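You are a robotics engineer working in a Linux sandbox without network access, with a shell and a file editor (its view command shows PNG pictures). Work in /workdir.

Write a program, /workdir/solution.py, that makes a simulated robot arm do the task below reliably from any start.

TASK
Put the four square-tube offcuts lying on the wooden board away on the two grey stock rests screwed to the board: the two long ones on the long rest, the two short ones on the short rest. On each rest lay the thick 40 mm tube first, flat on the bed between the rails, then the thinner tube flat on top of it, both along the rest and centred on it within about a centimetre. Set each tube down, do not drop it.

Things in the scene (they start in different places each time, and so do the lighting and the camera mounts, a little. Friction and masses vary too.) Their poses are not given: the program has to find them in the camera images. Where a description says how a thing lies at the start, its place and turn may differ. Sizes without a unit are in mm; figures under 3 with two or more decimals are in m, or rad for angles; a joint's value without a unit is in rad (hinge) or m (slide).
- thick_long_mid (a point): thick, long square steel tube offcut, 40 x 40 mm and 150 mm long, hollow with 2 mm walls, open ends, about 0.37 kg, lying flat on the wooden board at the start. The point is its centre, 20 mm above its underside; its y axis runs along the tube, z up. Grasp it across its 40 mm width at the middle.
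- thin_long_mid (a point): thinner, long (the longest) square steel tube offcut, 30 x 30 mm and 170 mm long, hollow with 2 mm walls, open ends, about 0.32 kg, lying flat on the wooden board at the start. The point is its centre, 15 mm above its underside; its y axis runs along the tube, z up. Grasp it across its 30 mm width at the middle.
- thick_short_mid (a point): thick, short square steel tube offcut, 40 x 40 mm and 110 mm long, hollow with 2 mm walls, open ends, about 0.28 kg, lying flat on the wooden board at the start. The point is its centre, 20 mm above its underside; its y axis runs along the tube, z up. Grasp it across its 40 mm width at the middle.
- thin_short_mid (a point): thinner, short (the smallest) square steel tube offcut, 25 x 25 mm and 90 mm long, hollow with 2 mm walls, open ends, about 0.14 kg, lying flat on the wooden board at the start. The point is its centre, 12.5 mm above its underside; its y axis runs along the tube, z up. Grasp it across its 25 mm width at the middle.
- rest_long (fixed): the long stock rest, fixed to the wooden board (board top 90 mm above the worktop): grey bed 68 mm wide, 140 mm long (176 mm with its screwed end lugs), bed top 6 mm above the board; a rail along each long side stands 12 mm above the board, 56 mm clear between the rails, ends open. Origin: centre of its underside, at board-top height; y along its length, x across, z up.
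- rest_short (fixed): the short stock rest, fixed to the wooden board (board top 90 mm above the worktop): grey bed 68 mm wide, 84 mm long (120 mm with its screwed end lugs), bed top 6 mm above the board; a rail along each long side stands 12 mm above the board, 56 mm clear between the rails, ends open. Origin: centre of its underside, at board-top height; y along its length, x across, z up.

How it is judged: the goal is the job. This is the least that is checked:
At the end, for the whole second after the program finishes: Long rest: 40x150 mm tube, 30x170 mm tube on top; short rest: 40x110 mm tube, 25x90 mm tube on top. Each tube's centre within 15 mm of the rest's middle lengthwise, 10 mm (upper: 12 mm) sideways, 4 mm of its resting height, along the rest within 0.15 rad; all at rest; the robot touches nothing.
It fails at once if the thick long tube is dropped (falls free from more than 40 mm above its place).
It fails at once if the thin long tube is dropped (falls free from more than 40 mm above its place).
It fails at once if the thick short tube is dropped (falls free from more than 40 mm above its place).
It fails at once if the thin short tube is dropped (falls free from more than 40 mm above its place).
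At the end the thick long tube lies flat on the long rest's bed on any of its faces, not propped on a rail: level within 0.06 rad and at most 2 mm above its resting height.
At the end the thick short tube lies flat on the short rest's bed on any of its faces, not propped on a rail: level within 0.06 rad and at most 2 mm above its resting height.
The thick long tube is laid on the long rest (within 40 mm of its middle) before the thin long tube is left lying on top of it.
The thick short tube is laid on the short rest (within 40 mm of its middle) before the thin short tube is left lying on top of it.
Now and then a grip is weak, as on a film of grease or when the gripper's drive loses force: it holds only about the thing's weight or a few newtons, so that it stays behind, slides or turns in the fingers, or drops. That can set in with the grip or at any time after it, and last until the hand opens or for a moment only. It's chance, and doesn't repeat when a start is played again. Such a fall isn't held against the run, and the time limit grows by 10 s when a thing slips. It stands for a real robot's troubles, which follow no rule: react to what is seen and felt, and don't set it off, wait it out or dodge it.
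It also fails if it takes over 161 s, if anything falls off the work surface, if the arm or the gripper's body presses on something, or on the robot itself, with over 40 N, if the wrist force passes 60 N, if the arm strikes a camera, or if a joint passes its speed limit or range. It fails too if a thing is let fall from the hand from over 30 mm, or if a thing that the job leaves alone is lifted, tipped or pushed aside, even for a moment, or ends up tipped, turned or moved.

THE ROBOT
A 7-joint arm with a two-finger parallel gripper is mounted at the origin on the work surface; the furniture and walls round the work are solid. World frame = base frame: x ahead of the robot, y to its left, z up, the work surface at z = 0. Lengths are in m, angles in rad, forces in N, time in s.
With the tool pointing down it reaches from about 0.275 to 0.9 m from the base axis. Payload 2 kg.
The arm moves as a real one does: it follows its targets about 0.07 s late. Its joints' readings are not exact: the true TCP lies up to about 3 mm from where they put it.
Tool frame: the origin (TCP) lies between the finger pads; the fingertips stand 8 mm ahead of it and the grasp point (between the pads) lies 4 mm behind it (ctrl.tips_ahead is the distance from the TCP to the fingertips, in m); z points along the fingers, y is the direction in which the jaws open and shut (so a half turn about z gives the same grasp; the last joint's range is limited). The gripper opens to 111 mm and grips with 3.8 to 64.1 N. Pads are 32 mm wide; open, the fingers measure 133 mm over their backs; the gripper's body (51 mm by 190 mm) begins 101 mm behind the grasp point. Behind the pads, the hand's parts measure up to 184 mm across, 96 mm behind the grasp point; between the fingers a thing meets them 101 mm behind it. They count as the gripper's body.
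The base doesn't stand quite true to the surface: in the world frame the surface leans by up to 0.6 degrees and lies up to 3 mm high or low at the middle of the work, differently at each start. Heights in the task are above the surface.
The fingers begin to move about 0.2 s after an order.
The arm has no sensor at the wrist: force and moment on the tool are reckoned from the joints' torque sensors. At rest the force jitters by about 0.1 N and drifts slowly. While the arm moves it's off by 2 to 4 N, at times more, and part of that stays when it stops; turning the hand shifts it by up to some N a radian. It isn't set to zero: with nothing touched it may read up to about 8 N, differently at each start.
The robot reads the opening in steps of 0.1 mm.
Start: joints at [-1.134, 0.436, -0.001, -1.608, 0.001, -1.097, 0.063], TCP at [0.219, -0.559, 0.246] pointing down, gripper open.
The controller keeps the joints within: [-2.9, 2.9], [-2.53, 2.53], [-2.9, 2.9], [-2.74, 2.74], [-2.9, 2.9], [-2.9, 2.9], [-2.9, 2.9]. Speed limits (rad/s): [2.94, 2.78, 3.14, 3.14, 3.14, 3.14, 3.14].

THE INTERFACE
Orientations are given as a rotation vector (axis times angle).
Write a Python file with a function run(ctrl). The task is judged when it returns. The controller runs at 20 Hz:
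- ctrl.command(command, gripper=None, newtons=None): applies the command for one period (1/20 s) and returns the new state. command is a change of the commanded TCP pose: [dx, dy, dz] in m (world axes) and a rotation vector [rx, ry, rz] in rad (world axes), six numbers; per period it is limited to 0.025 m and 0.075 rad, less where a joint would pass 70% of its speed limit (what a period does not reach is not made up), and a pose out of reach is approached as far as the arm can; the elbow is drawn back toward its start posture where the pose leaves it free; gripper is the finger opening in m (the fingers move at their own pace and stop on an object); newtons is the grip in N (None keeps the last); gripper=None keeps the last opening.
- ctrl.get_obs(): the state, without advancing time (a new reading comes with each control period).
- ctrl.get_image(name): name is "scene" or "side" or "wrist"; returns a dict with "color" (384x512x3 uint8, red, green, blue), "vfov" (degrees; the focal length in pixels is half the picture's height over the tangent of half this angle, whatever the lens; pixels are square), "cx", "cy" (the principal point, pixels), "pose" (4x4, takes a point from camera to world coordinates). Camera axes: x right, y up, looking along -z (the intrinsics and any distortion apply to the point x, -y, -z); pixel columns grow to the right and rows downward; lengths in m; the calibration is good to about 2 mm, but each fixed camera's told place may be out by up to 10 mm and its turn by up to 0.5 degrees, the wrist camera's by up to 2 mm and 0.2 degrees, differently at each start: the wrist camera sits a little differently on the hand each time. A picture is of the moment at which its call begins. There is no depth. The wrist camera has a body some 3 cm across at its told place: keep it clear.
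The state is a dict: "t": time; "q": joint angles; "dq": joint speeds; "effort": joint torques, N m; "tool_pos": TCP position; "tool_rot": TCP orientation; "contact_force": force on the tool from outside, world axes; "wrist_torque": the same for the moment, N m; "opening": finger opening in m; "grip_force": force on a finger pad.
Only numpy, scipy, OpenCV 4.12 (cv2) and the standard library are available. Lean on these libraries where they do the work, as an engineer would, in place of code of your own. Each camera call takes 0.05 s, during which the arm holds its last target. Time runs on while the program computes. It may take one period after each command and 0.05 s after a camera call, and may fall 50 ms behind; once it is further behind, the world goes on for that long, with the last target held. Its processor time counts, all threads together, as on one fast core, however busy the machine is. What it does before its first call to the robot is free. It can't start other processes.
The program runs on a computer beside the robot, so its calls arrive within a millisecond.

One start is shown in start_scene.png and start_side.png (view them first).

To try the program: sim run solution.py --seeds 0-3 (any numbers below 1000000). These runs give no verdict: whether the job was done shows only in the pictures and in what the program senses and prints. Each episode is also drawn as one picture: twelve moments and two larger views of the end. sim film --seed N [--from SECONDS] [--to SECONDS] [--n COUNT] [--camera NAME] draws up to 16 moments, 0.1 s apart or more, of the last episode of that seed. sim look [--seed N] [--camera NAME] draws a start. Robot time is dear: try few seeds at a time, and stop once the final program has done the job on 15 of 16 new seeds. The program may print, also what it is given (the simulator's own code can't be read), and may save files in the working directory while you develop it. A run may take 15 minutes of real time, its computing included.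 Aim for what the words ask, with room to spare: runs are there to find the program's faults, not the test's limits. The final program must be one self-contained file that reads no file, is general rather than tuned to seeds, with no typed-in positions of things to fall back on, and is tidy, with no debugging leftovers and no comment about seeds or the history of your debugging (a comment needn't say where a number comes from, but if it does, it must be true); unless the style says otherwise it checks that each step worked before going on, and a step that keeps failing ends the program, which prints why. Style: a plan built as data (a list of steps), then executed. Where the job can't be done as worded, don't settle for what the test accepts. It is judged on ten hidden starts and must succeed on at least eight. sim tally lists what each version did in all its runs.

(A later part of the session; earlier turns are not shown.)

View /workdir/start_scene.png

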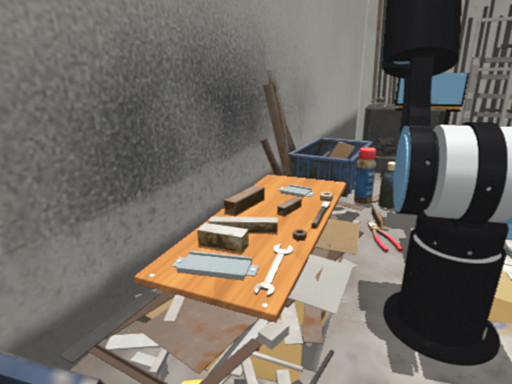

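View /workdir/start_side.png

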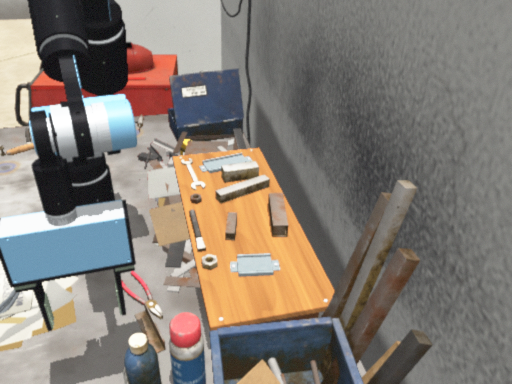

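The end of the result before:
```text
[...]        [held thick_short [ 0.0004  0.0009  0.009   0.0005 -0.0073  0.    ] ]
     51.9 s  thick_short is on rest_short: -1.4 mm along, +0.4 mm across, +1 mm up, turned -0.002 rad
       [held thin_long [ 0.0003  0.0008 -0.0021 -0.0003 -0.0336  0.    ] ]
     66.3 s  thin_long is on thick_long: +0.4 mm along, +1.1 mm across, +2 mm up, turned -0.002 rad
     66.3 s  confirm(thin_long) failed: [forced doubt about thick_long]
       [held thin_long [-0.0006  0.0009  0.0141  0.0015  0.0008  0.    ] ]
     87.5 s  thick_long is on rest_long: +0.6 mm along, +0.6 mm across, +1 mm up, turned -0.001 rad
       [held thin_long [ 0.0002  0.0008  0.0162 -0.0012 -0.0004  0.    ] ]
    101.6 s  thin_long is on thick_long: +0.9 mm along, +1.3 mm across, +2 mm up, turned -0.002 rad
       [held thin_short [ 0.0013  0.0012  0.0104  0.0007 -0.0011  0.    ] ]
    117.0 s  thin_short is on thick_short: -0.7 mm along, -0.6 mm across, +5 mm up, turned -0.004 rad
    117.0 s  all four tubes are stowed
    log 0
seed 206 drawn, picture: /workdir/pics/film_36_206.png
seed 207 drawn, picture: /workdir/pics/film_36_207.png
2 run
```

```bash
cd /workdir && ls -la && wc -l solution.py && sim tally && time sim run solution.py --seeds 300-303
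```

```text
total 768
drwxr-xr-x  4 agent agent   4096 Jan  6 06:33 .
drwxr-xr-x 23 root  root    4096 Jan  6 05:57 ..
drwxr-xr-x  3 agent agent   4096 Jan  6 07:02 dev
-rw-r--r--  1 agent agent  46962 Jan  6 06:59 devfault.py
-rw-r--r--  1 agent agent  43913 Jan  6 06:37 devroll.py
-rw-r--r--  1 agent agent  45655 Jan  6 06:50 devrun.py
drwxr-xr-x  2 agent agent   4096 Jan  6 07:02 pics
-rw-r--r--  1 agent agent   1319 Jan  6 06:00 probe.py
-rw-r--r--  1 agent agent  44185 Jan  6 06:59 solution.py
-rw-r--r--  1 agent agent 261126 Jan  1  1970 start_scene.png
-rw-r--r--  1 agent agent 312797 Jan  1  1970 start_side.png
933 solution.py
versions 1-1: 1 runs
version 2, probe.py: 3 runs, on seeds 0-2; peak wrist force 2 N, highest fall 0 mm, largest shift of a thing to be left alone 0 mm
version 3, devrun.py: 1 runs, on seeds 0; peak wrist force 2 N, highest fall 0 mm, largest shift of a thing to be left alone 0 mm
version 4, devrun.py: 1 runs, on seeds 0; peak wrist force 22 N, highest fall 0 mm, largest shift of a thing to be left alone 0 mm
version 5, devrun.py: 4 runs, on seeds 105,111,117,120; peak wrist force 24 N, highest fall 4 mm, largest shift of a thing to be left alone 0 mm
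version 6, devfault.py: 3 runs, on seeds 101,117,120; peak wrist force 27 N, highest fall 60 mm, largest shift of a thing to be left alone 0 mm
version 7, devroll.py: 3 runs, on seeds 1,111,116; peak wrist force 6 N, highest fall 10 mm, largest shift of a thing to be left alone 0 mm
version 8, devroll.py: 2 runs, on seeds 1,111; peak wrist force 53 N, highest fall 26 mm, largest shift of a thing to be left alone 0 mm
version 9, devroll.py: 3 runs, on seeds 1,101,111; peak wrist force 6 N, highest fall 34 mm, largest shift of a thing to be left alone 0 mm
version 10, devfault.py: 4 runs, on seeds 101,106,109,120; peak wrist force 42 N, highest fall 41 mm, largest shift of a thing to be left alone 7 mm
version 11, devfault.py: 3 runs, on seeds 106,109,123; peak wrist force 29 N, highest fall 39 mm, largest shift of a thing to be left alone 0 mm
version 12, devrun.py: 6 runs, on seeds 200-205; peak wrist force 20 N, highest fall 0 mm, largest shift of a thing to be left alone 0 mm
version 13, devfault.py: 2 runs, on seeds 206-207; peak wrist force 19 N, highest fall 6 mm, largest shift of a thing to be left alone 0 mm
The program as it stands hasn't run.
seed 300: ran (79.78 s, 7.67 s of it while the program computed)
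  peaks (forces smoothed over 0.04 s; joint_speed as a share of its limit): {'wrist_N': 25.35, 'joint_speed': 0.57}
  printed:
     29.7 s  thick_long is on rest_long: -0.6 mm along, -0.4 mm across, +1 mm up, turned +0.000 rad
     48.9 s  thick_short is on rest_short: +0.7 mm along, -0.3 mm across, +3 mm up, turned +0.001 rad
     64.2 s  thin_long is on thick_long: +0.7 mm along, +0.1 mm across, +3 mm up, turned +0.001 rad
     78.3 s  thin_short is on thick_short: +0.8 mm along, -1.1 mm across, +2 mm up, turned -0.001 rad
     78.3 s  all four tubes are stowed
seed 301: ran (93.87 s, 5.62 s of it while the program computed)
  peaks (forces smoothed over 0.04 s; joint_speed as a share of its limit): {'wrist_N': 18.22, 'joint_speed': 0.32}
  printed:
     18.7 s  lift(thick_long, rest_long) failed: the tube slipped out of the fingers
     42.7 s  thick_long is on rest_long: -0.6 mm along, +0.4 mm across, +2 mm up, turned +0.001 rad
     62.8 s  thick_short is on rest_short: +1.1 mm along, +0.8 mm across, +3 mm up, turned +0.001 rad
     77.5 s  thin_long is on thick_long: -0.1 mm along, +0.5 mm across, +3 mm up, turned -0.000 rad
     92.4 s  thin_short is on thick_short: +0.6 mm along, +0.8 mm across, +3 mm up, turned +0.004 rad
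     92.4 s  all four tubes are stowed
seed 302: ran (76.81 s, 6.46 s of it while the program computed)
  peaks (forces smoothed over 0.04 s; joint_speed as a share of its limit): {'wrist_N': 20.37, 'joint_speed': 0.59}
  printed:
     27.4 s  thick_long is on rest_long: -0.6 mm along, -0.5 mm across, +1 mm up, turned +0.001 rad
     46.7 s  thick_short is on rest_short: +0.3 mm along, +0.1 mm across, +3 mm up, turned +0.000 rad
     61.2 s  thin_long is on thick_long: -0.2 mm along, -0.4 mm across, +4 mm up, turned +0.001 rad
     75.3 s  thin_short is on thick_short: +0.5 mm along, -0.1 mm across, +4 mm up, turned +0.003 rad
     75.3 s  all four tubes are stowed
seed 303: ran (76.67 s, 4.42 s of it while the program computed)
  peaks (forces smoothed over 0.04 s; joint_speed as a share of its limit): {'wrist_N': 16.47, 'joint_speed': 0.3}
  printed:
     27.9 s  thick_long is on rest_long: -0.4 mm along, -0.0 mm across, -0 mm up, turned -0.001 rad
     46.9 s  thick_short is on rest_short: +1.1 mm along, +0.6 mm across, +1 mm up, turned -0.001 rad
     60.8 s  thin_long is on thick_long: +0.0 mm along, +0.4 mm across, +2 mm up, turned -0.001 rad
     75.2 s  thin_short is on thick_short: +0.7 mm along, +0.4 mm across, +1 mm up, turned -0.000 rad
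     75.2 s  all four tubes are stowed
seed 300 drawn, picture: /workdir/pics/film_40_300.png
seed 301 drawn, picture: /workdir/pics/film_40_301.png
seed 302 drawn, picture: /workdir/pics/film_40_302.png
seed 303 drawn, picture: /workdir/pics/film_40_303.png
4 run

real	2m38.571s
user	0m0.029s
sys	0m0.017s
```

View /workdir/pics/film_40_300.png

View /workdir/pics/film_40_301.png

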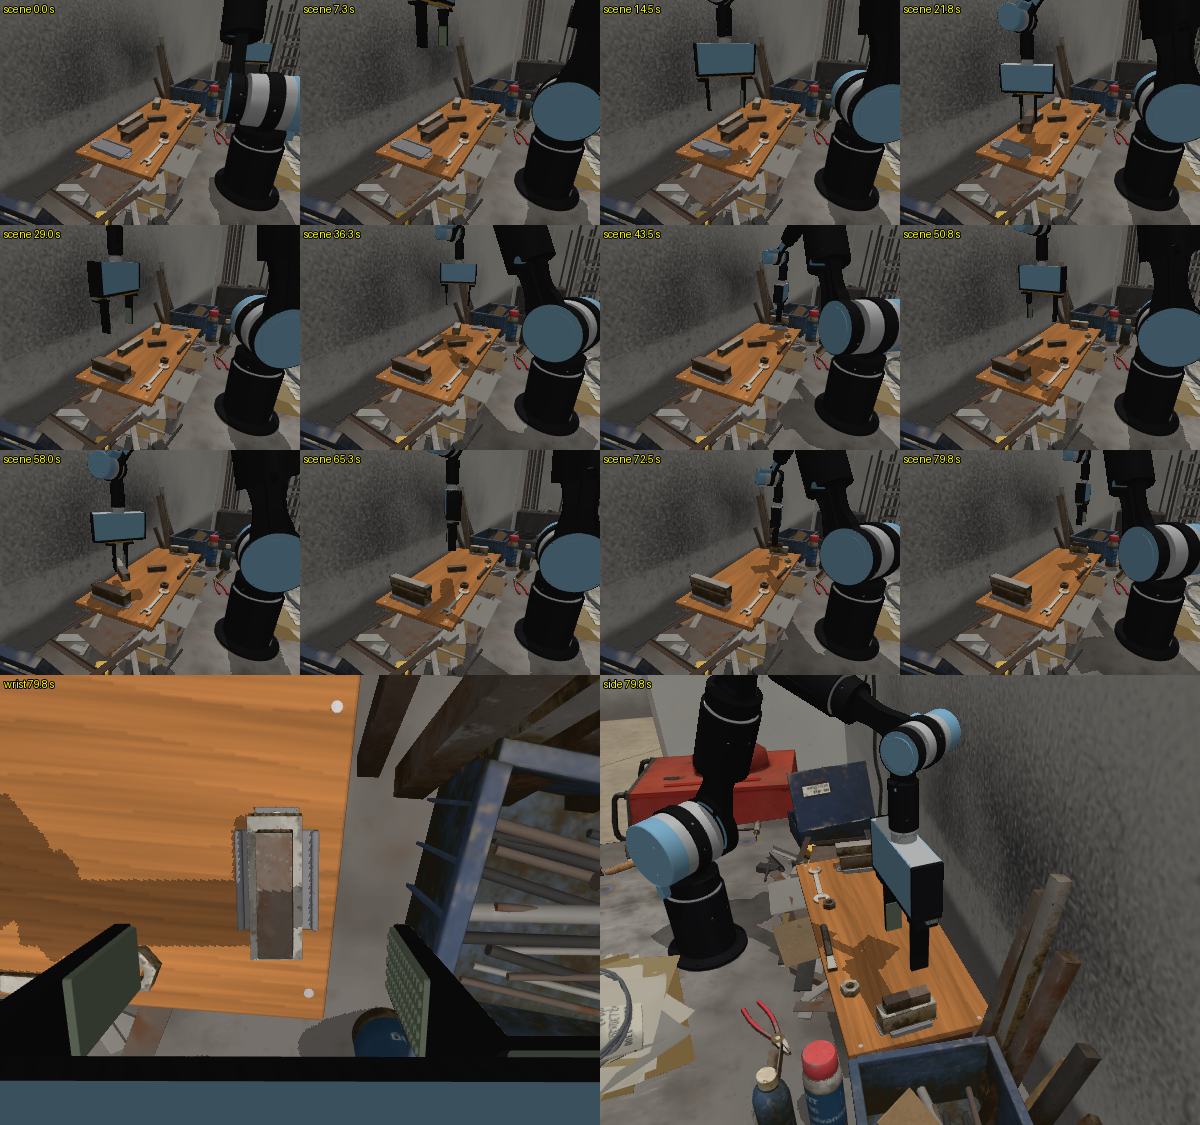

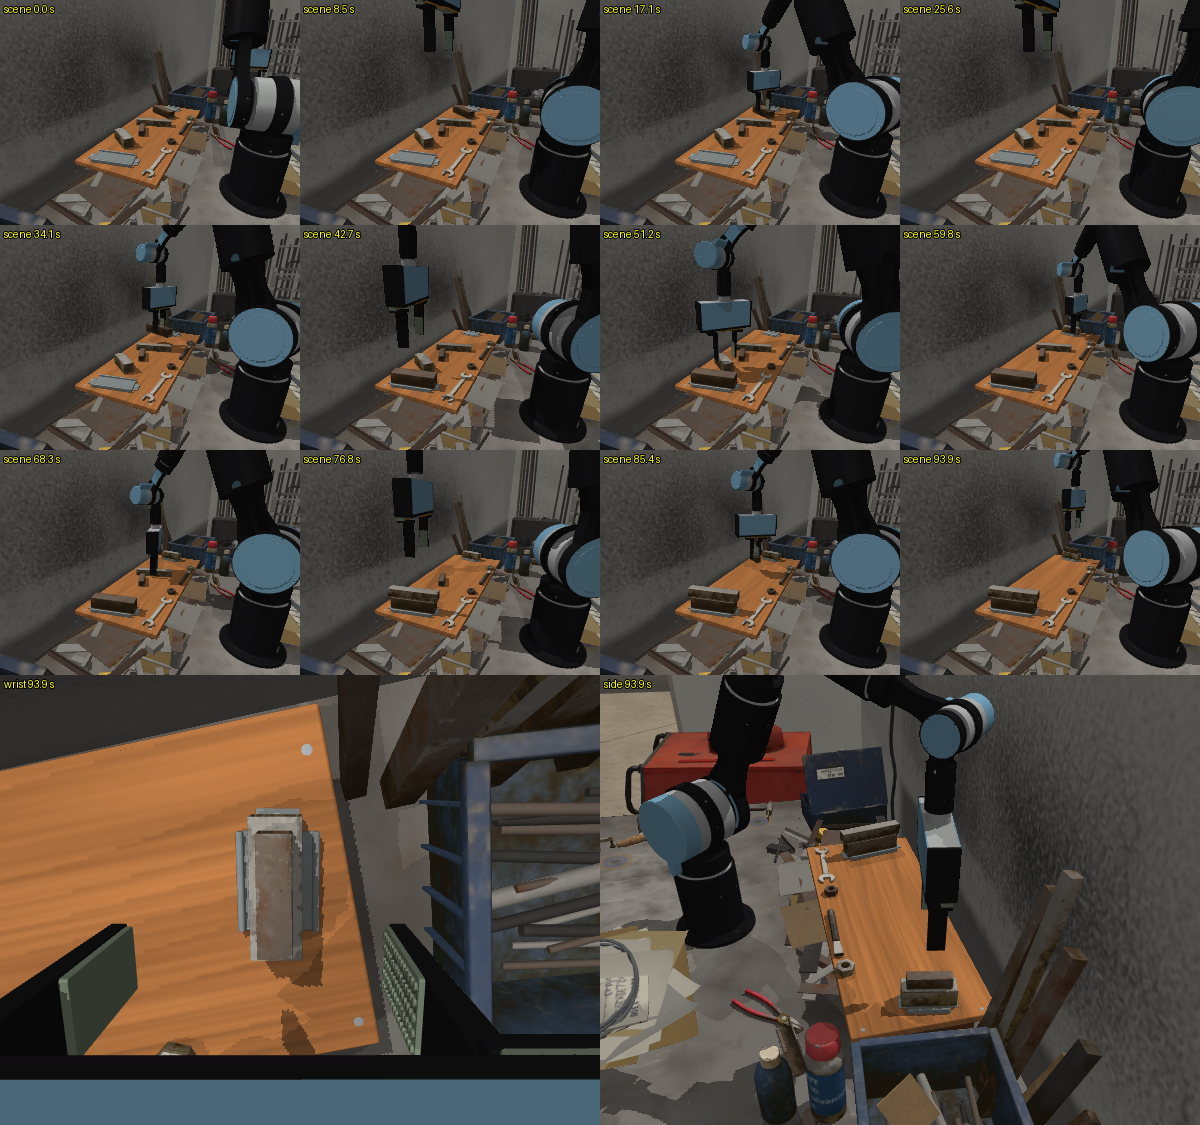

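```bash
cd /workdir && sim run solution.py --seeds 304-307
```

```text
seed 304: ran (74.67 s, 5.37 s of it while the program computed)
  peaks (forces smoothed over 0.04 s; joint_speed as a share of its limit): {'wrist_N': 19.56, 'joint_speed': 0.42}
  printed:
     28.2 s  thick_long is on rest_long: +0.5 mm along, -0.3 mm across, +2 mm up, turned +0.001 rad
     45.1 s  thick_short is on rest_short: -0.7 mm along, -0.5 mm across, +2 mm up, turned -0.000 rad
     59.0 s  thin_long is on thick_long: +0.8 mm along, +0.0 mm across, +1 mm up, turned +0.000 rad
     73.2 s  thin_short is on thick_short: -1.1 mm along, -0.9 mm across, +2 mm up, turned +0.002 rad
     73.2 s  all four tubes are stowed
seed 305: ran (92.58 s, 5.28 s of it while the program computed)
  peaks (forces smoothed over 0.04 s; joint_speed as a share of its limit): {'wrist_N': 34.0, 'joint_speed': 0.49}
  printed:
     18.4 s  lift(thick_long, rest_long) failed: it shifted 23 mm in the fingers
     43.6 s  thick_long is on rest_long: -0.6 mm along, -0.5 mm across, +1 mm up, turned +0.001 rad
     62.3 s  thick_short is on rest_short: +0.5 mm along, -0.0 mm across, +4 mm up, turned +0.001 rad
     76.7 s  thin_long is on thick_long: -0.3 mm along, -0.1 mm across, +3 mm up, turned +0.002 rad
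     91.2 s  thin_short is on thick_short: +0.6 mm along, -0.7 mm across, +5 mm up, turned +0.001 rad
     91.2 s  all four tubes are stowed
seed 306: ran (94.6 s, 5.1 s of it while the program computed)
  peaks (forces smoothed over 0.04 s; joint_speed as a share of its limit): {'wrist_N': 14.08, 'joint_speed': 0.56}
  printed:
     26.9 s  thick_long is on rest_long: -0.5 mm along, -0.6 mm across, +1 mm up, turned +0.000 rad
     38.2 s  lift(thick_short, rest_short) failed: the grip is only 37 N
     64.2 s  thick_short is on rest_short: +0.3 mm along, +0.1 mm across, +2 mm up, turned -0.004 rad
     79.2 s  thin_long is on thick_long: -0.1 mm along, -0.1 mm across, +2 mm up, turned -0.000 rad
     93.2 s  thin_short is on thick_short: +0.1 mm along, -0.0 mm across, +2 mm up, turned +0.001 rad
     93.2 s  all four tubes are stowed
seed 307: ran (74.35 s, 4.35 s of it while the program computed)
  peaks (forces smoothed over 0.04 s; joint_speed as a share of its limit): {'wrist_N': 16.67, 'joint_speed': 0.31}
  printed:
     27.4 s  thick_long is on rest_long: +0.9 mm along, -0.4 mm across, +1 mm up, turned +0.003 rad
     44.9 s  thick_short is on rest_short: -0.3 mm along, -0.9 mm across, +2 mm up, turned +0.006 rad
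     59.0 s  thin_long is on thick_long: +1.4 mm along, -0.6 mm across, +2 mm up, turned +0.003 rad
     72.9 s  thin_short is on thick_short: -0.7 mm along, -0.5 mm across, +2 mm up, turned +0.014 rad
     72.9 s  all four tubes are stowed
seed 304 drawn, picture: /workdir/pics/film_44_304.png
seed 305 drawn, picture: /workdir/pics/film_44_305.png
seed 306 drawn, picture: /workdir/pics/film_44_306.png
seed 307 drawn, picture: /workdir/pics/film_44_307.png
4 run
```

```bash
cd /workdir && sim film --seed 305 --from 15 --to 24 --n 16 --camera side; sim tally | tail -3
```

View /workdir/pics/film_44_305.png

```text
picture: /workdir/pics/part_1_305.png
version 12, devrun.py: 6 runs, on seeds 200-205; peak wrist force 20 N, highest fall 0 mm, largest shift of a thing to be left alone 0 mm
version 13, devfault.py: 2 runs, on seeds 206-207; peak wrist force 19 N, highest fall 6 mm, largest shift of a thing to be left alone 0 mm
version 14, solution.py as it stands: 8 runs, on seeds 300-307; peak wrist force 34 N, highest fall 0 mm, largest shift of a thing to be left alone 0 mm
```

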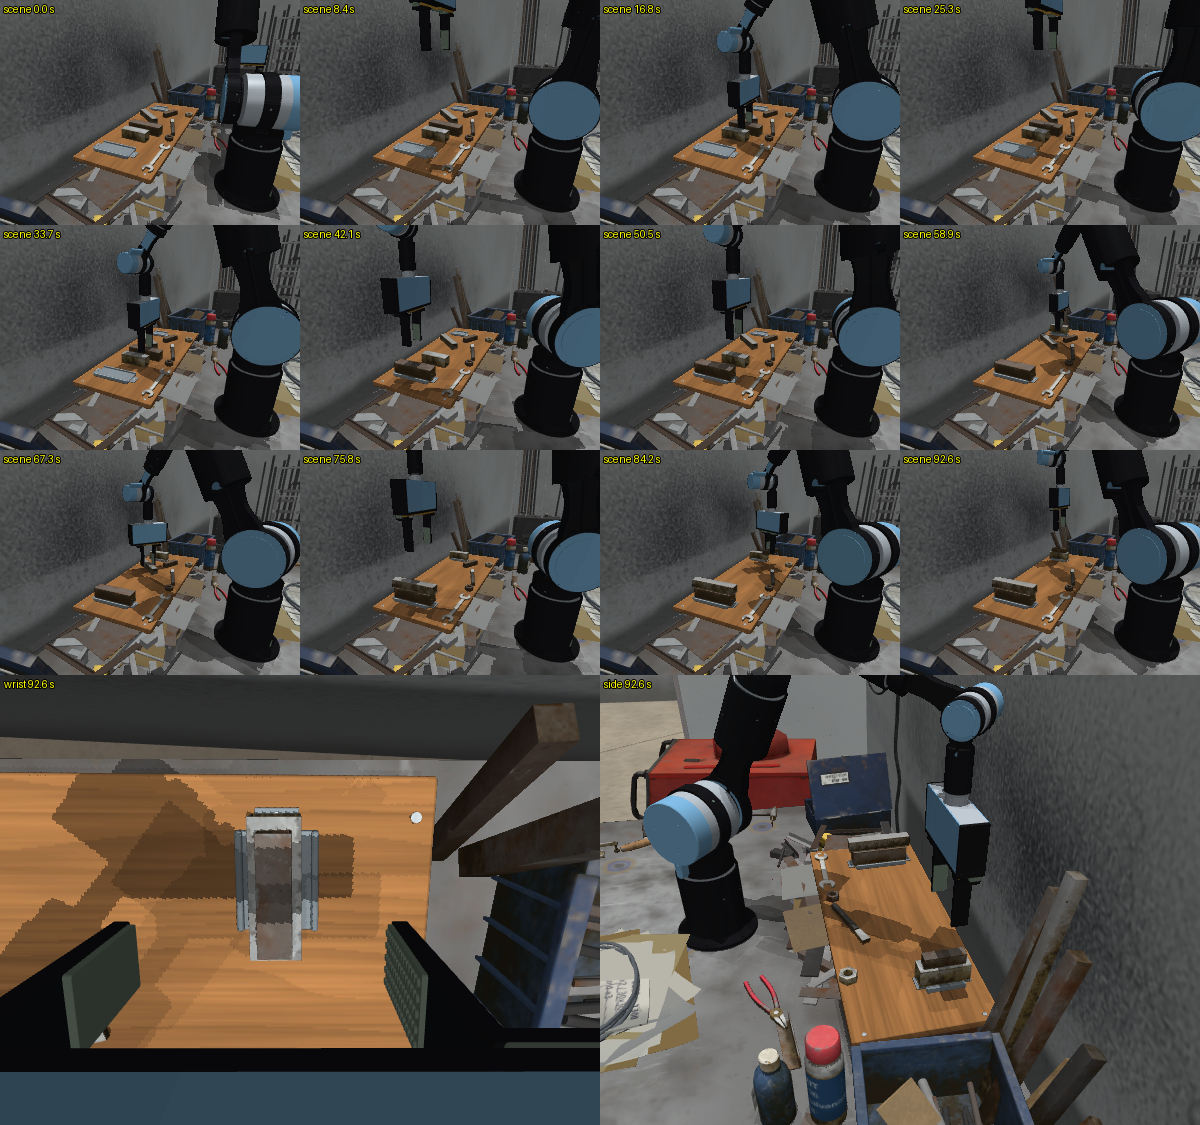

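View /workdir/pics/part_1_305.png

```bash
cd /workdir && sed -n 470,933p solution.py
```

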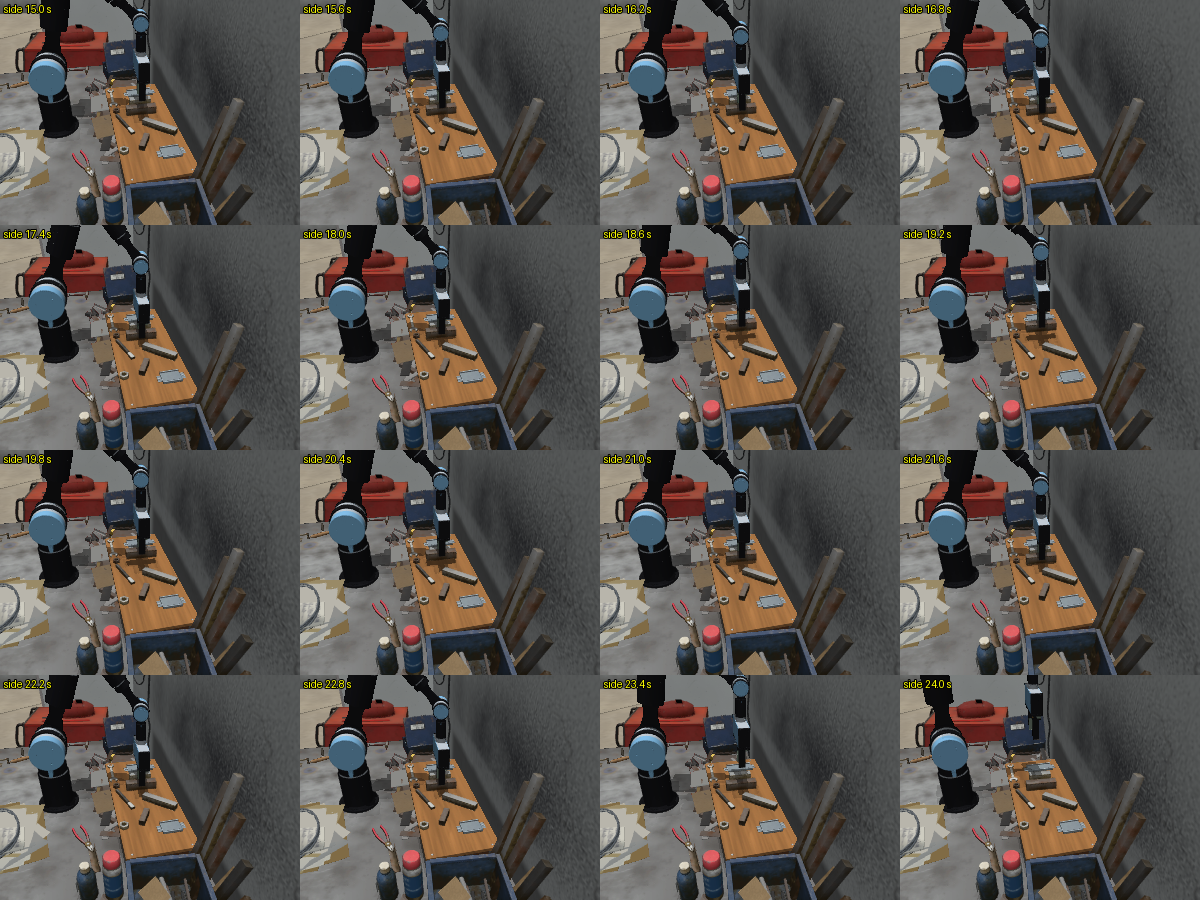

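```text
# ---------------------------------------------------------------- the arm

PERIOD = 0.05
SPEED, WEAK_GRIP_SPEED, ACCELERATION = 0.3, 0.06, 0.9
TURN_RADIUS = 0.25      # a turn counts as a move of this much per radian
GRIP_FORCE, FIRM_GRIP = 60.0, 48.0
BUMP_FORCE = 18.0
TOUCH_FORCE = 6.0
WRIST_TURN = 2.3        # how far the hand may turn from facing straight outward
MAX_TILT = 0.5


def tool_rotation(pose):
    """The tool orientation that points down with its x axis along that of `pose`."""
    return Rotation.from_euler("ZYX", pose[3:]) * Rotation.from_euler("x", np.pi)


def within_wrist_range(pose, preferred_yaw):
    """The same pose, turned end for end if that suits the preferred yaw or the wrist."""
    outward = np.arctan2(pose[1], pose[0])
    yaw = nearest_half_turn(pose[3], preferred_yaw)
    if abs(yaw - outward) > WRIST_TURN:
        yaw = nearest_half_turn(yaw, outward)
    return np.r_[pose[:3], yaw, np.sign(np.cos(yaw - pose[3])) * pose[4:]]


class Arm:
    """Smooth, force-guarded moves.  `target` is the commanded pose of the TCP."""

    def __init__(self, ctrl):
        self.ctrl = ctrl
        self.state = ctrl.get_obs()
        self.target = self.measured_pose()
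        self.shut = False       # whether the fingers were last told to close
        self.held_width = None  # of the tube that should be between them
        self.forces = deque(maxlen=8)

    def measured_pose(self):
        upright = Rotation.from_rotvec(self.state["tool_rot"]) * Rotation.from_euler("x", np.pi)
        return np.r_[self.state["tool_pos"], upright.as_euler("ZYX")]

    def step(self, pose, **gripper):
        """Command `pose` for one period, and notice if a held tube has gone."""
        turn = (tool_rotation(pose) * tool_rotation(self.target).inv()).as_rotvec()
        self.state = self.ctrl.command(np.r_[pose[:3] - self.target[:3], turn], **gripper)
        self.target = np.array(pose)
        self.forces.append(np.asarray(self.state["contact_force"]))
        if self.held_width and self.state["opening"] < self.held_width - 0.006:
            self.held_width = None
            raise Setback("the tube slipped out of the fingers")

    def wait(self, seconds):
        for _ in range(round(seconds / PERIOD)):
            self.step(self.target)

    def grip_is_weak(self):
        return bool(self.held_width) and self.state["grip_force"] < FIRM_GRIP

    def move(self, pose, speed=SPEED, braking=ACCELERATION, bump_force=BUMP_FORCE):
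        """Move in a straight line; back off and raise a Setback on bumping into something.

        While the grip feels weak the pace drops, so that a tube that falls is not thrown.
        """
        start, change = self.target, pose - self.target
        length = max(np.linalg.norm(change[:3]), TURN_RADIUS * np.linalg.norm(change[3:]))
        done, pace, gain, half_loss = [0.0], 0.0, ACCELERATION * PERIOD, braking * PERIOD / 2
        self.forces.clear()
        while done[-1] < length:
            stopping = np.sqrt(2 * braking * (length - done[-1]) + half_loss ** 2) - half_loss
            limit = min(speed, WEAK_GRIP_SPEED) if self.grip_is_weak() else speed
            pace = min(np.clip(limit, pace - 2 * gain, pace + gain), max(stopping, 0.005))
            done.append(min(done[-1] + pace * PERIOD, length))
            self.step(start + change * done[-1] / length)
            if np.linalg.norm(self.forces[-1] - self.forces[0]) > bump_force:
                for back in done[-2:-7:-1]:
                    self.step(start + change * back / length)
                raise Setback("the hand bumped into something")

    def rise_to(self, z, speed=SPEED):
        """Move straight up; this may relieve a contact, which is no bump."""
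        if z > self.target[2]:
            self.move(raised(self.target, z - self.target[2]), speed, bump_force=np.inf)

    def settle(self):
        """Come to rest, then make up what the arm fell short of its target."""
        goal = self.target
        for _ in range(3):
            self.wait(0.35)
            actual = self.measured_pose()
            actual[3] = nearest_half_turn(actual[3], goal[3])
            if np.linalg.norm((goal - actual)[:3]) < 0.003 and np.abs(goal - actual)[3:].max() < 0.02:
                return
            self.target = actual
            self.move(goal)
        raise Setback("the arm cannot reach there")

    def creep(self, pose, speed):
        """Go slowly down to `pose`, but stop on a touch; returns whether there was one."""
        count = int(np.linalg.norm((pose - self.target)[:3]) / (speed * PERIOD)) + 1
        path, pushes = np.linspace(self.target, pose, count + 1), [self.state["contact_force"][2]]
        for k in range(1, len(path)):
            self.step(path[k])
            pushes.append(self.state["contact_force"][2])
            if pushes[-1] - np.median(pushes) > TOUCH_FORCE:
                # The target runs ahead of the arm; take that lead back to ease the pressure.
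                self.step(path[max(k - 2, 0)])
                return True
        return False

    def order_fingers(self, opening):
        self.shut, self.held_width = opening == 0, None
        self.step(self.target, gripper=min(opening, FULL_OPENING), newtons=GRIP_FORCE)

    def set_fingers(self, opening):
        """Move the fingers and wait for them to stop; returns the opening they reached."""
        self.order_fingers(opening)
        self.wait(0.25)
        for _ in range(30):
            before = self.state["opening"]
            self.wait(0.1)
            if abs(self.state["opening"] - before) < 0.0005:
                break
        return self.state["opening"]

    def snap(self):
        """Take a wrist picture; returns what a WristView is made from."""
        return self.ctrl.get_image("wrist"), self.state, self.ctrl.tips_ahead


# ---------------------------------------------------------------- the steps

SURVEY_HEIGHT = 0.36    # of the TCP above the board
TRAVEL_HEIGHT = 0.14    # likewise, at least, for the empty hand
LOOK_HEIGHT = 0.125     # of the TCP above the thing looked at
LOOK_BASELINE = 0.05
SHALLOWEST_GRIP, DEEPEST_GRIP = 0.011, 0.024    # of the fingertips below a tube's top

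# Along the tube from its middle; fingertips below its top; gap at each pad;
# height above its top from which the fingers must come down slowly.
Grasp = namedtuple("Grasp", "shift depth clearance approach")


class Job:
    """What is known about the board, and the actions that a plan is made of."""

    def __init__(self, ctrl):
        self.ctrl, self.arm = ctrl, Arm(ctrl)
        self.board = None
        self.clutter = None
        self.poses = {}         # latest pose of each tube and rest
        self.homes = {}         # where each tube lay at first
        self.gauged = set()     # rests measured from close by
        self.stowed = set()     # tubes seen from close by to lie where they belong
        self.handled = None     # the tube gripped last, until it is stowed
        self.held = None        # its pose relative to the hand
        self.carry_top = None   # the height at which its top face travels

    # ---- reasoning about what was seen

    def goal(self, tube, onto):
        """Where a tube is to lie: centred on its rest, or where it first lay on the board."""
        if onto == "board":
            return self.homes[tube]
        rest, shape = self.poses[rest_of(tube)], SHAPES[tube]
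        return raised(rest, shape.height + (0 if onto in RESTS else SHAPES[onto].height))

    def misplacement(self, tube):
        """A tube's offset (along, across, up) and turn from where it belongs."""
        goal, pose = self.goal(tube, SUPPORT[tube]), self.poses[tube]
        return np.r_[to_local(goal, pose[:3]), nearest_half_turn(pose[3] - goal[3])]

    def is_near_place(self, tube):
        return np.all(np.abs(self.misplacement(tube)) < [0.012, 0.010, 0.015, 0.12])

    def is_in_place(self, tube):
        along, across, up, turn = np.abs(self.misplacement(tube))
        shape = SHAPES[tube]
        play = (RAIL_GAP - shape.width) / 2 - 0.001 if SUPPORT[tube] in RESTS else 0.010
        return (along < 0.008 and across < 0.006 and up < 0.012 and turn < 0.08
                and across + turn * shape.length / 2 < play and not self.poses[tube][4:].any())

    def in_the_way(self, tube):
        """The other tubes that lie on this one or on its place."""
        place = corners(SHAPES[tube], self.goal(tube, SUPPORT[tube]))
        return [other for other in reversed(TUBES) if other not in (tube, SUPPORT[tube])
                and (lies_on(other, tube, self.poses)
                     or overlap(corners(SHAPES[other], self.poses[other]), place))]

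    def obstacles(self, without):
        """Points on top of everything on the board but one tube."""
        return np.concatenate([self.clutter] + [top_surface(name, pose)
                                                for name, pose in self.poses.items() if name != without])

    def choose_grasp(self, tube):
        """A grasp as near the middle and as deep as leaves room for the fingers."""
        shape = SHAPES[tube]
        x, y, z = to_local(self.poses[tube], self.obstacles(without=tube)).T
        gap = np.abs(y) - shape.width / 2
        deepest, furthest = min(shape.height - 0.007, DEEPEST_GRIP), shape.length / 2 - 0.005
        options = []
        for shift in np.linspace(-furthest, furthest, 17):
            abreast = np.abs(x - shift) < FINGER_WIDTH / 2 + 0.004
            approach = z[abreast & (gap < 0.03)].max(initial=0.0) + 0.012
            for depth in np.arange(deepest, SHALLOWEST_GRIP, -0.003):
                room = gap[abreast & (z > -depth - 0.004)].min(initial=1.0)
                clearance = min((room - FINGERTIP_THICKNESS) / 2, 0.010)
                cost = 25 * shift ** 2 + 1.5 * (deepest - depth) + 8 * max(0.006 - clearance, 0)
                options.append((clearance < 0, cost, Grasp(shift, depth, clearance, approach)))
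        blocked, _, grasp = min(options)
        if blocked:
            raise Setback("there is no room for the fingers beside it")
        return grasp

    def carry_height(self, tube, start, end):
        """The height for the held tube's top that clears everything between two poses,
        even if the tube slides right down to the fingertips."""
        shape, points = SHAPES[tube], self.obstacles(without=tube)
        highest = max(start[2], end[2]) - shape.height
        for pose in np.linspace(start, end, 40):
            x, y, _ = np.abs(to_local(level(pose), points)).T
            beneath = (x < shape.length / 2 + 0.015) & (y < shape.width / 2 + 0.025)
            highest = points[beneath, 2].max(initial=highest)
        slide, droop = self.held[2] + self.ctrl.tips_ahead, abs(np.sin(start[4])) * shape.length / 2
        return highest + shape.height + slide + droop + 0.003

    def hand_pose_for(self, pose):
        """The hand pose that brings the held tube to `pose`, as far as the hand can tilt."""
        tilt = np.clip(pose[4] - self.held[4], -MAX_TILT, MAX_TILT)
        hand = np.r_[0, 0, 0, pose[3], tilt if abs(tilt) > 0.04 else 0, 0]
        hand[:3] = pose[:3] - to_world(hand, self.held[:3])
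        return hand

    # ---- looking

    def views_from(self, stations):
        """Wrist views from each of these poses in turn, with the hand empty and open."""
        arm, pictures = self.arm, []
        arm.rise_to(BOARD_TOP + TRAVEL_HEIGHT)
        arm.order_fingers(FULL_OPENING)
        for station in stations:
            arm.move(station)
            arm.wait(0.2)
            pictures.append(arm.snap())
        return [WristView(*picture) for picture in pictures]

    def scan(self):
        """Views from high above, along the whole board, beginning at the nearer end."""
        spots = grid([-0.025], np.linspace(-0.32, 0.32, 4) * self.board.length, [SURVEY_HEIGHT])
        if to_local(self.board.pose, self.arm.target[:3])[1] > 0:
            spots = spots[::-1]
        return self.views_from([np.r_[p, self.board.pose[3:]] for p in to_world(self.board.pose, spots)])

    def look_closely(self, name):
        """Measure a thing from two points above it, ending straight over it."""
        shape = SHAPES[name]
        pose = within_wrist_range(self.poses[name], self.poses[rest_of(name)][3])
        over = raised(level(pose), LOOK_HEIGHT)
        inward = np.copysign(LOOK_BASELINE, to_local(over, self.board.pose[:3])[1])
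        aside = np.r_[to_world(over, [0, inward, 0]), over[3:]]
        views = self.views_from([aside, over])
        found = track(shape, pose, views, FLAT) if name in RESTS else measure(shape, pose, views)
        if found.score < FAIR_MATCH:
            raise Setback(f"it is not where it was expected (match {found.score:.2f})")
        self.poses[name] = without_slight_tilt(shape, found.pose)

    def look_at_held(self, tube, just_gripped=False):
        """Update where the tube sits in the hand; returns how far its ends have moved."""
        shape, before = SHAPES[tube], self.held
        view = WristView(*self.arm.snap(), mask_fingers=False)
        found = track_held(shape, self.arm.measured_pose(), before, view, just_gripped)
        if found.score > WEAK_MATCH:
            self.held = found.pose
        elif found.score < NO_MATCH and not just_gripped:
            raise Setback(f"it cannot be made out in the hand (match {found.score:.2f})")
        return np.linalg.norm(corners(shape, self.held) - corners(shape, before), axis=1).max()

    # ---- actions

    def survey(self):
        """Find the board, then everything on it."""
        if self.board is None:
            self.board = find_board([View(self.ctrl.get_image("side"))])
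        self.arm.rise_to(BOARD_TOP + SURVEY_HEIGHT)
        views, poses = self.scan(), {}
        self.board = find_board(views)
        for name in SHAPES:
            pose = detect(name, views, self.board, poses)
            poses[name] = within_wrist_range(pose, self.board.pose[3])
        self.clutter = find_clutter(views, self.board, poses)
        self.poses, self.homes = poses, dict(poses)

    def resurvey(self):
        """Find the tubes again; any of them may have fallen or been knocked."""
        views = self.scan()
        known = {tube: self.poses[tube] for tube in TUBES
                 if tube != self.handled and is_still_at(SHAPES[tube], self.poses[tube], views)}
        near_place = []
        while missing := [tube for tube in TUBES if tube not in known]:
            covers = [(tube, other) for tube in missing for other in known
                      if tube != self.handled and lies_on(other, tube, self.poses)]
            if covers:
                # A covered tube is taken to be unmoved, but stays stowed only under its own partner.
                tube, other = covers[0]
                if SUPPORT[other] != tube or not self.is_near_place(other):
                    self.stowed.discard(tube)
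            else:
                tube = self.handled if self.handled in missing else missing[-1]
                self.poses[tube] = detect(tube, views, self.board, known, fallen_near=self.poses[tube][:3])
                self.stowed.discard(tube)
                if self.is_near_place(tube):
                    near_place.append(tube)
            known[tube] = self.poses[tube]
        self.stowed = {tube for tube in self.stowed if SUPPORT[tube] in (*RESTS, *self.stowed)}
        # From high up it cannot be told whether these need to be laid again.
        for tube in near_place:
            self.look_closely(tube)

    def gauge(self, rest):
        """Measure a rest from close by, with the hand turned as it will be for placing."""
        self.look_closely(rest)
        self.gauged.add(rest)

    def pick(self, tube):
        """Grip a tube across its width."""
        arm, shape = self.arm, SHAPES[tube]
        self.look_closely(tube)
        pose, grasp = self.poses[tube], self.choose_grasp(tube)
        grip = np.r_[pose[:4], np.clip(pose[4:], -MAX_TILT, MAX_TILT)]
        grip[:3] = to_world(pose, [grasp.shift, 0, self.ctrl.tips_ahead - grasp.depth])
        arm.set_fingers(shape.width + 2 * max(grasp.clearance, 0.002))
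        arm.move(np.r_[to_world(grip, [0, 0, grasp.depth + grasp.approach]), grip[3:]], speed=0.2)
        arm.settle()
        if arm.creep(grip, speed=0.025) and arm.target[2] > grip[2] + grasp.depth - SHALLOWEST_GRIP:
            raise Setback("the fingers came down on something")
        self.handled = tube
        self.stowed.discard(tube)
        opening = arm.set_fingers(0.0)
        if abs(opening - shape.width) > 0.003:
            raise Setback(f"the fingers closed to {1000 * opening:.0f} mm")
        self.check_grip()
        arm.held_width = shape.width
        self.held = np.r_[to_local(arm.measured_pose(), pose[:3]) * [1, 0, 1], 0, pose[4] - grip[4], 0]
        self.look_at_held(tube, just_gripped=True)

    def lift(self, tube, onto):
        """Raise the tube to carrying height and see that it came along squarely."""
        start = self.poses[tube]
        self.carry_top = self.carry_height(tube, start, self.goal(tube, onto))
        self.arm.rise_to(self.arm.target[2] + self.carry_top - start[2], speed=0.15)
        self.arm.wait(0.1)
        self.check_grip()
        moved = self.look_at_held(tube)
        if moved > 0.012:
            raise Setback(f"it shifted {1000 * moved:.0f} mm in the fingers")

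    def carry(self, tube, onto):
        """Take the tube over its place, allowing for any shift in the fingers."""
        goal = self.goal(tube, onto)
        self.arm.move(self.hand_pose_for(raised(goal, self.carry_top - goal[2])), speed=0.2, braking=0.1)
        self.arm.settle()
        self.look_at_held(tube)

    def set_down(self, tube, onto):
        """Lower the tube until it touches, and let go."""
        arm, goal = self.arm, self.goal(tube, onto)
        final = self.hand_pose_for(goal)
        arm.move(raised(final, max(arm.target[2] - final[2], 0.015)), speed=0.1)
        arm.move(raised(final, min(arm.target[2] - final[2], 0.030)), speed=0.12)
        arm.wait(0.15)
        touched = (arm.creep(raised(final, 0.005), speed=0.02)
                   or arm.creep(raised(final, -0.008), speed=0.01))
        self.poses[tube], self.held = goal, None
        self.release()
        if not touched:
            raise Setback("no touch was felt on setting it down")

    def confirm(self, tube):
        """Check from above that a tube lies where it belongs."""
        self.look_closely(tube)
        along, across, up, turn = self.misplacement(tube)
        report = (f"{1000 * along:+.1f} mm along, {1000 * across:+.1f} mm across, "
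                  f"{1000 * up:+.0f} mm up, turned {turn:+.3f} rad")
        if not self.is_in_place(tube):
            raise Setback(f"it lies {report}")
        self.poses[tube] = raised(self.poses[tube], -up)    # what it lies on fixes its height
        self.stowed.add(tube)
        self.handled = None
        print(f"{self.arm.state['t']:5.1f} s  {tube} is on {SUPPORT[tube]}: {report}")

    def check_grip(self):
        force = self.arm.state["grip_force"]
        if force < FIRM_GRIP:
            raise Setback(f"the grip is only {force:.0f} N")

    def release(self):
        self.arm.set_fingers(self.arm.state["opening"] + 0.012)

    def empty_hand(self):
        """After a setback: put down whatever is still held, and let go of it."""
        arm = self.arm
        if self.held is not None:
            self.poses[self.handled] = np.r_[to_world(arm.target, self.held[:3])[:2],
                                             self.poses[self.handled][2], arm.target[3], 0, 0]
            self.held = None
        try:
            if arm.held_width:
                arm.wait(0.2)
                arm.creep(raised(arm.target, BOARD_TOP - arm.target[2]), speed=0.018)
        except Setback as setback:
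            print(f"{arm.state['t']:5.1f} s  {setback}")
        if arm.shut:
            self.release()


# ---------------------------------------------------------------- the plan

MAX_SETBACKS = 4        # for any one step

Step = namedtuple("Step", "action args", defaults=[()])


def transfer(tube, onto):
    return [Step("pick", (tube,))] + [Step(action, (tube, onto)) for action in ("lift", "carry", "set_down")]


def make_plan(job):
    """The steps that remain, given how the tubes lie now."""
    plan, moved = [], set()
    for tube, support in SUPPORT.items():
        if tube in job.stowed:
            continue
        for other in job.in_the_way(tube):
            if other not in moved:
                plan += transfer(other, "board")
                moved.add(other)
        if support in RESTS and support not in job.gauged:
            plan.append(Step("gauge", (support,)))
        if tube in moved or not job.is_in_place(tube):
            plan += transfer(tube, support)
            moved.add(tube)
        plan.append(Step("confirm", (tube,)))
    return plan


def run(ctrl):
    job, setbacks = Job(ctrl), Counter()
    plan = deque([Step("survey")])
    while plan:
        step = plan.popleft()
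        try:
            getattr(job, step.action)(*step.args)
        except Setback as setback:
            name = f"{step.action}({', '.join(step.args)})"
            print(f"{job.arm.state['t']:5.1f} s  {name} failed: {setback}")
            job.empty_hand()
            setbacks[step] += 1
            if setbacks[step] == MAX_SETBACKS:
                print(f"Giving up: {name} failed {MAX_SETBACKS} times, last because {setback}.")
                return
            plan = deque([Step("resurvey" if job.poses else "survey")])
        else:
            if step.action in ("survey", "resurvey"):
                plan = deque(make_plan(job))
    print(f"{job.arm.state['t']:5.1f} s  all four tubes are stowed")
```

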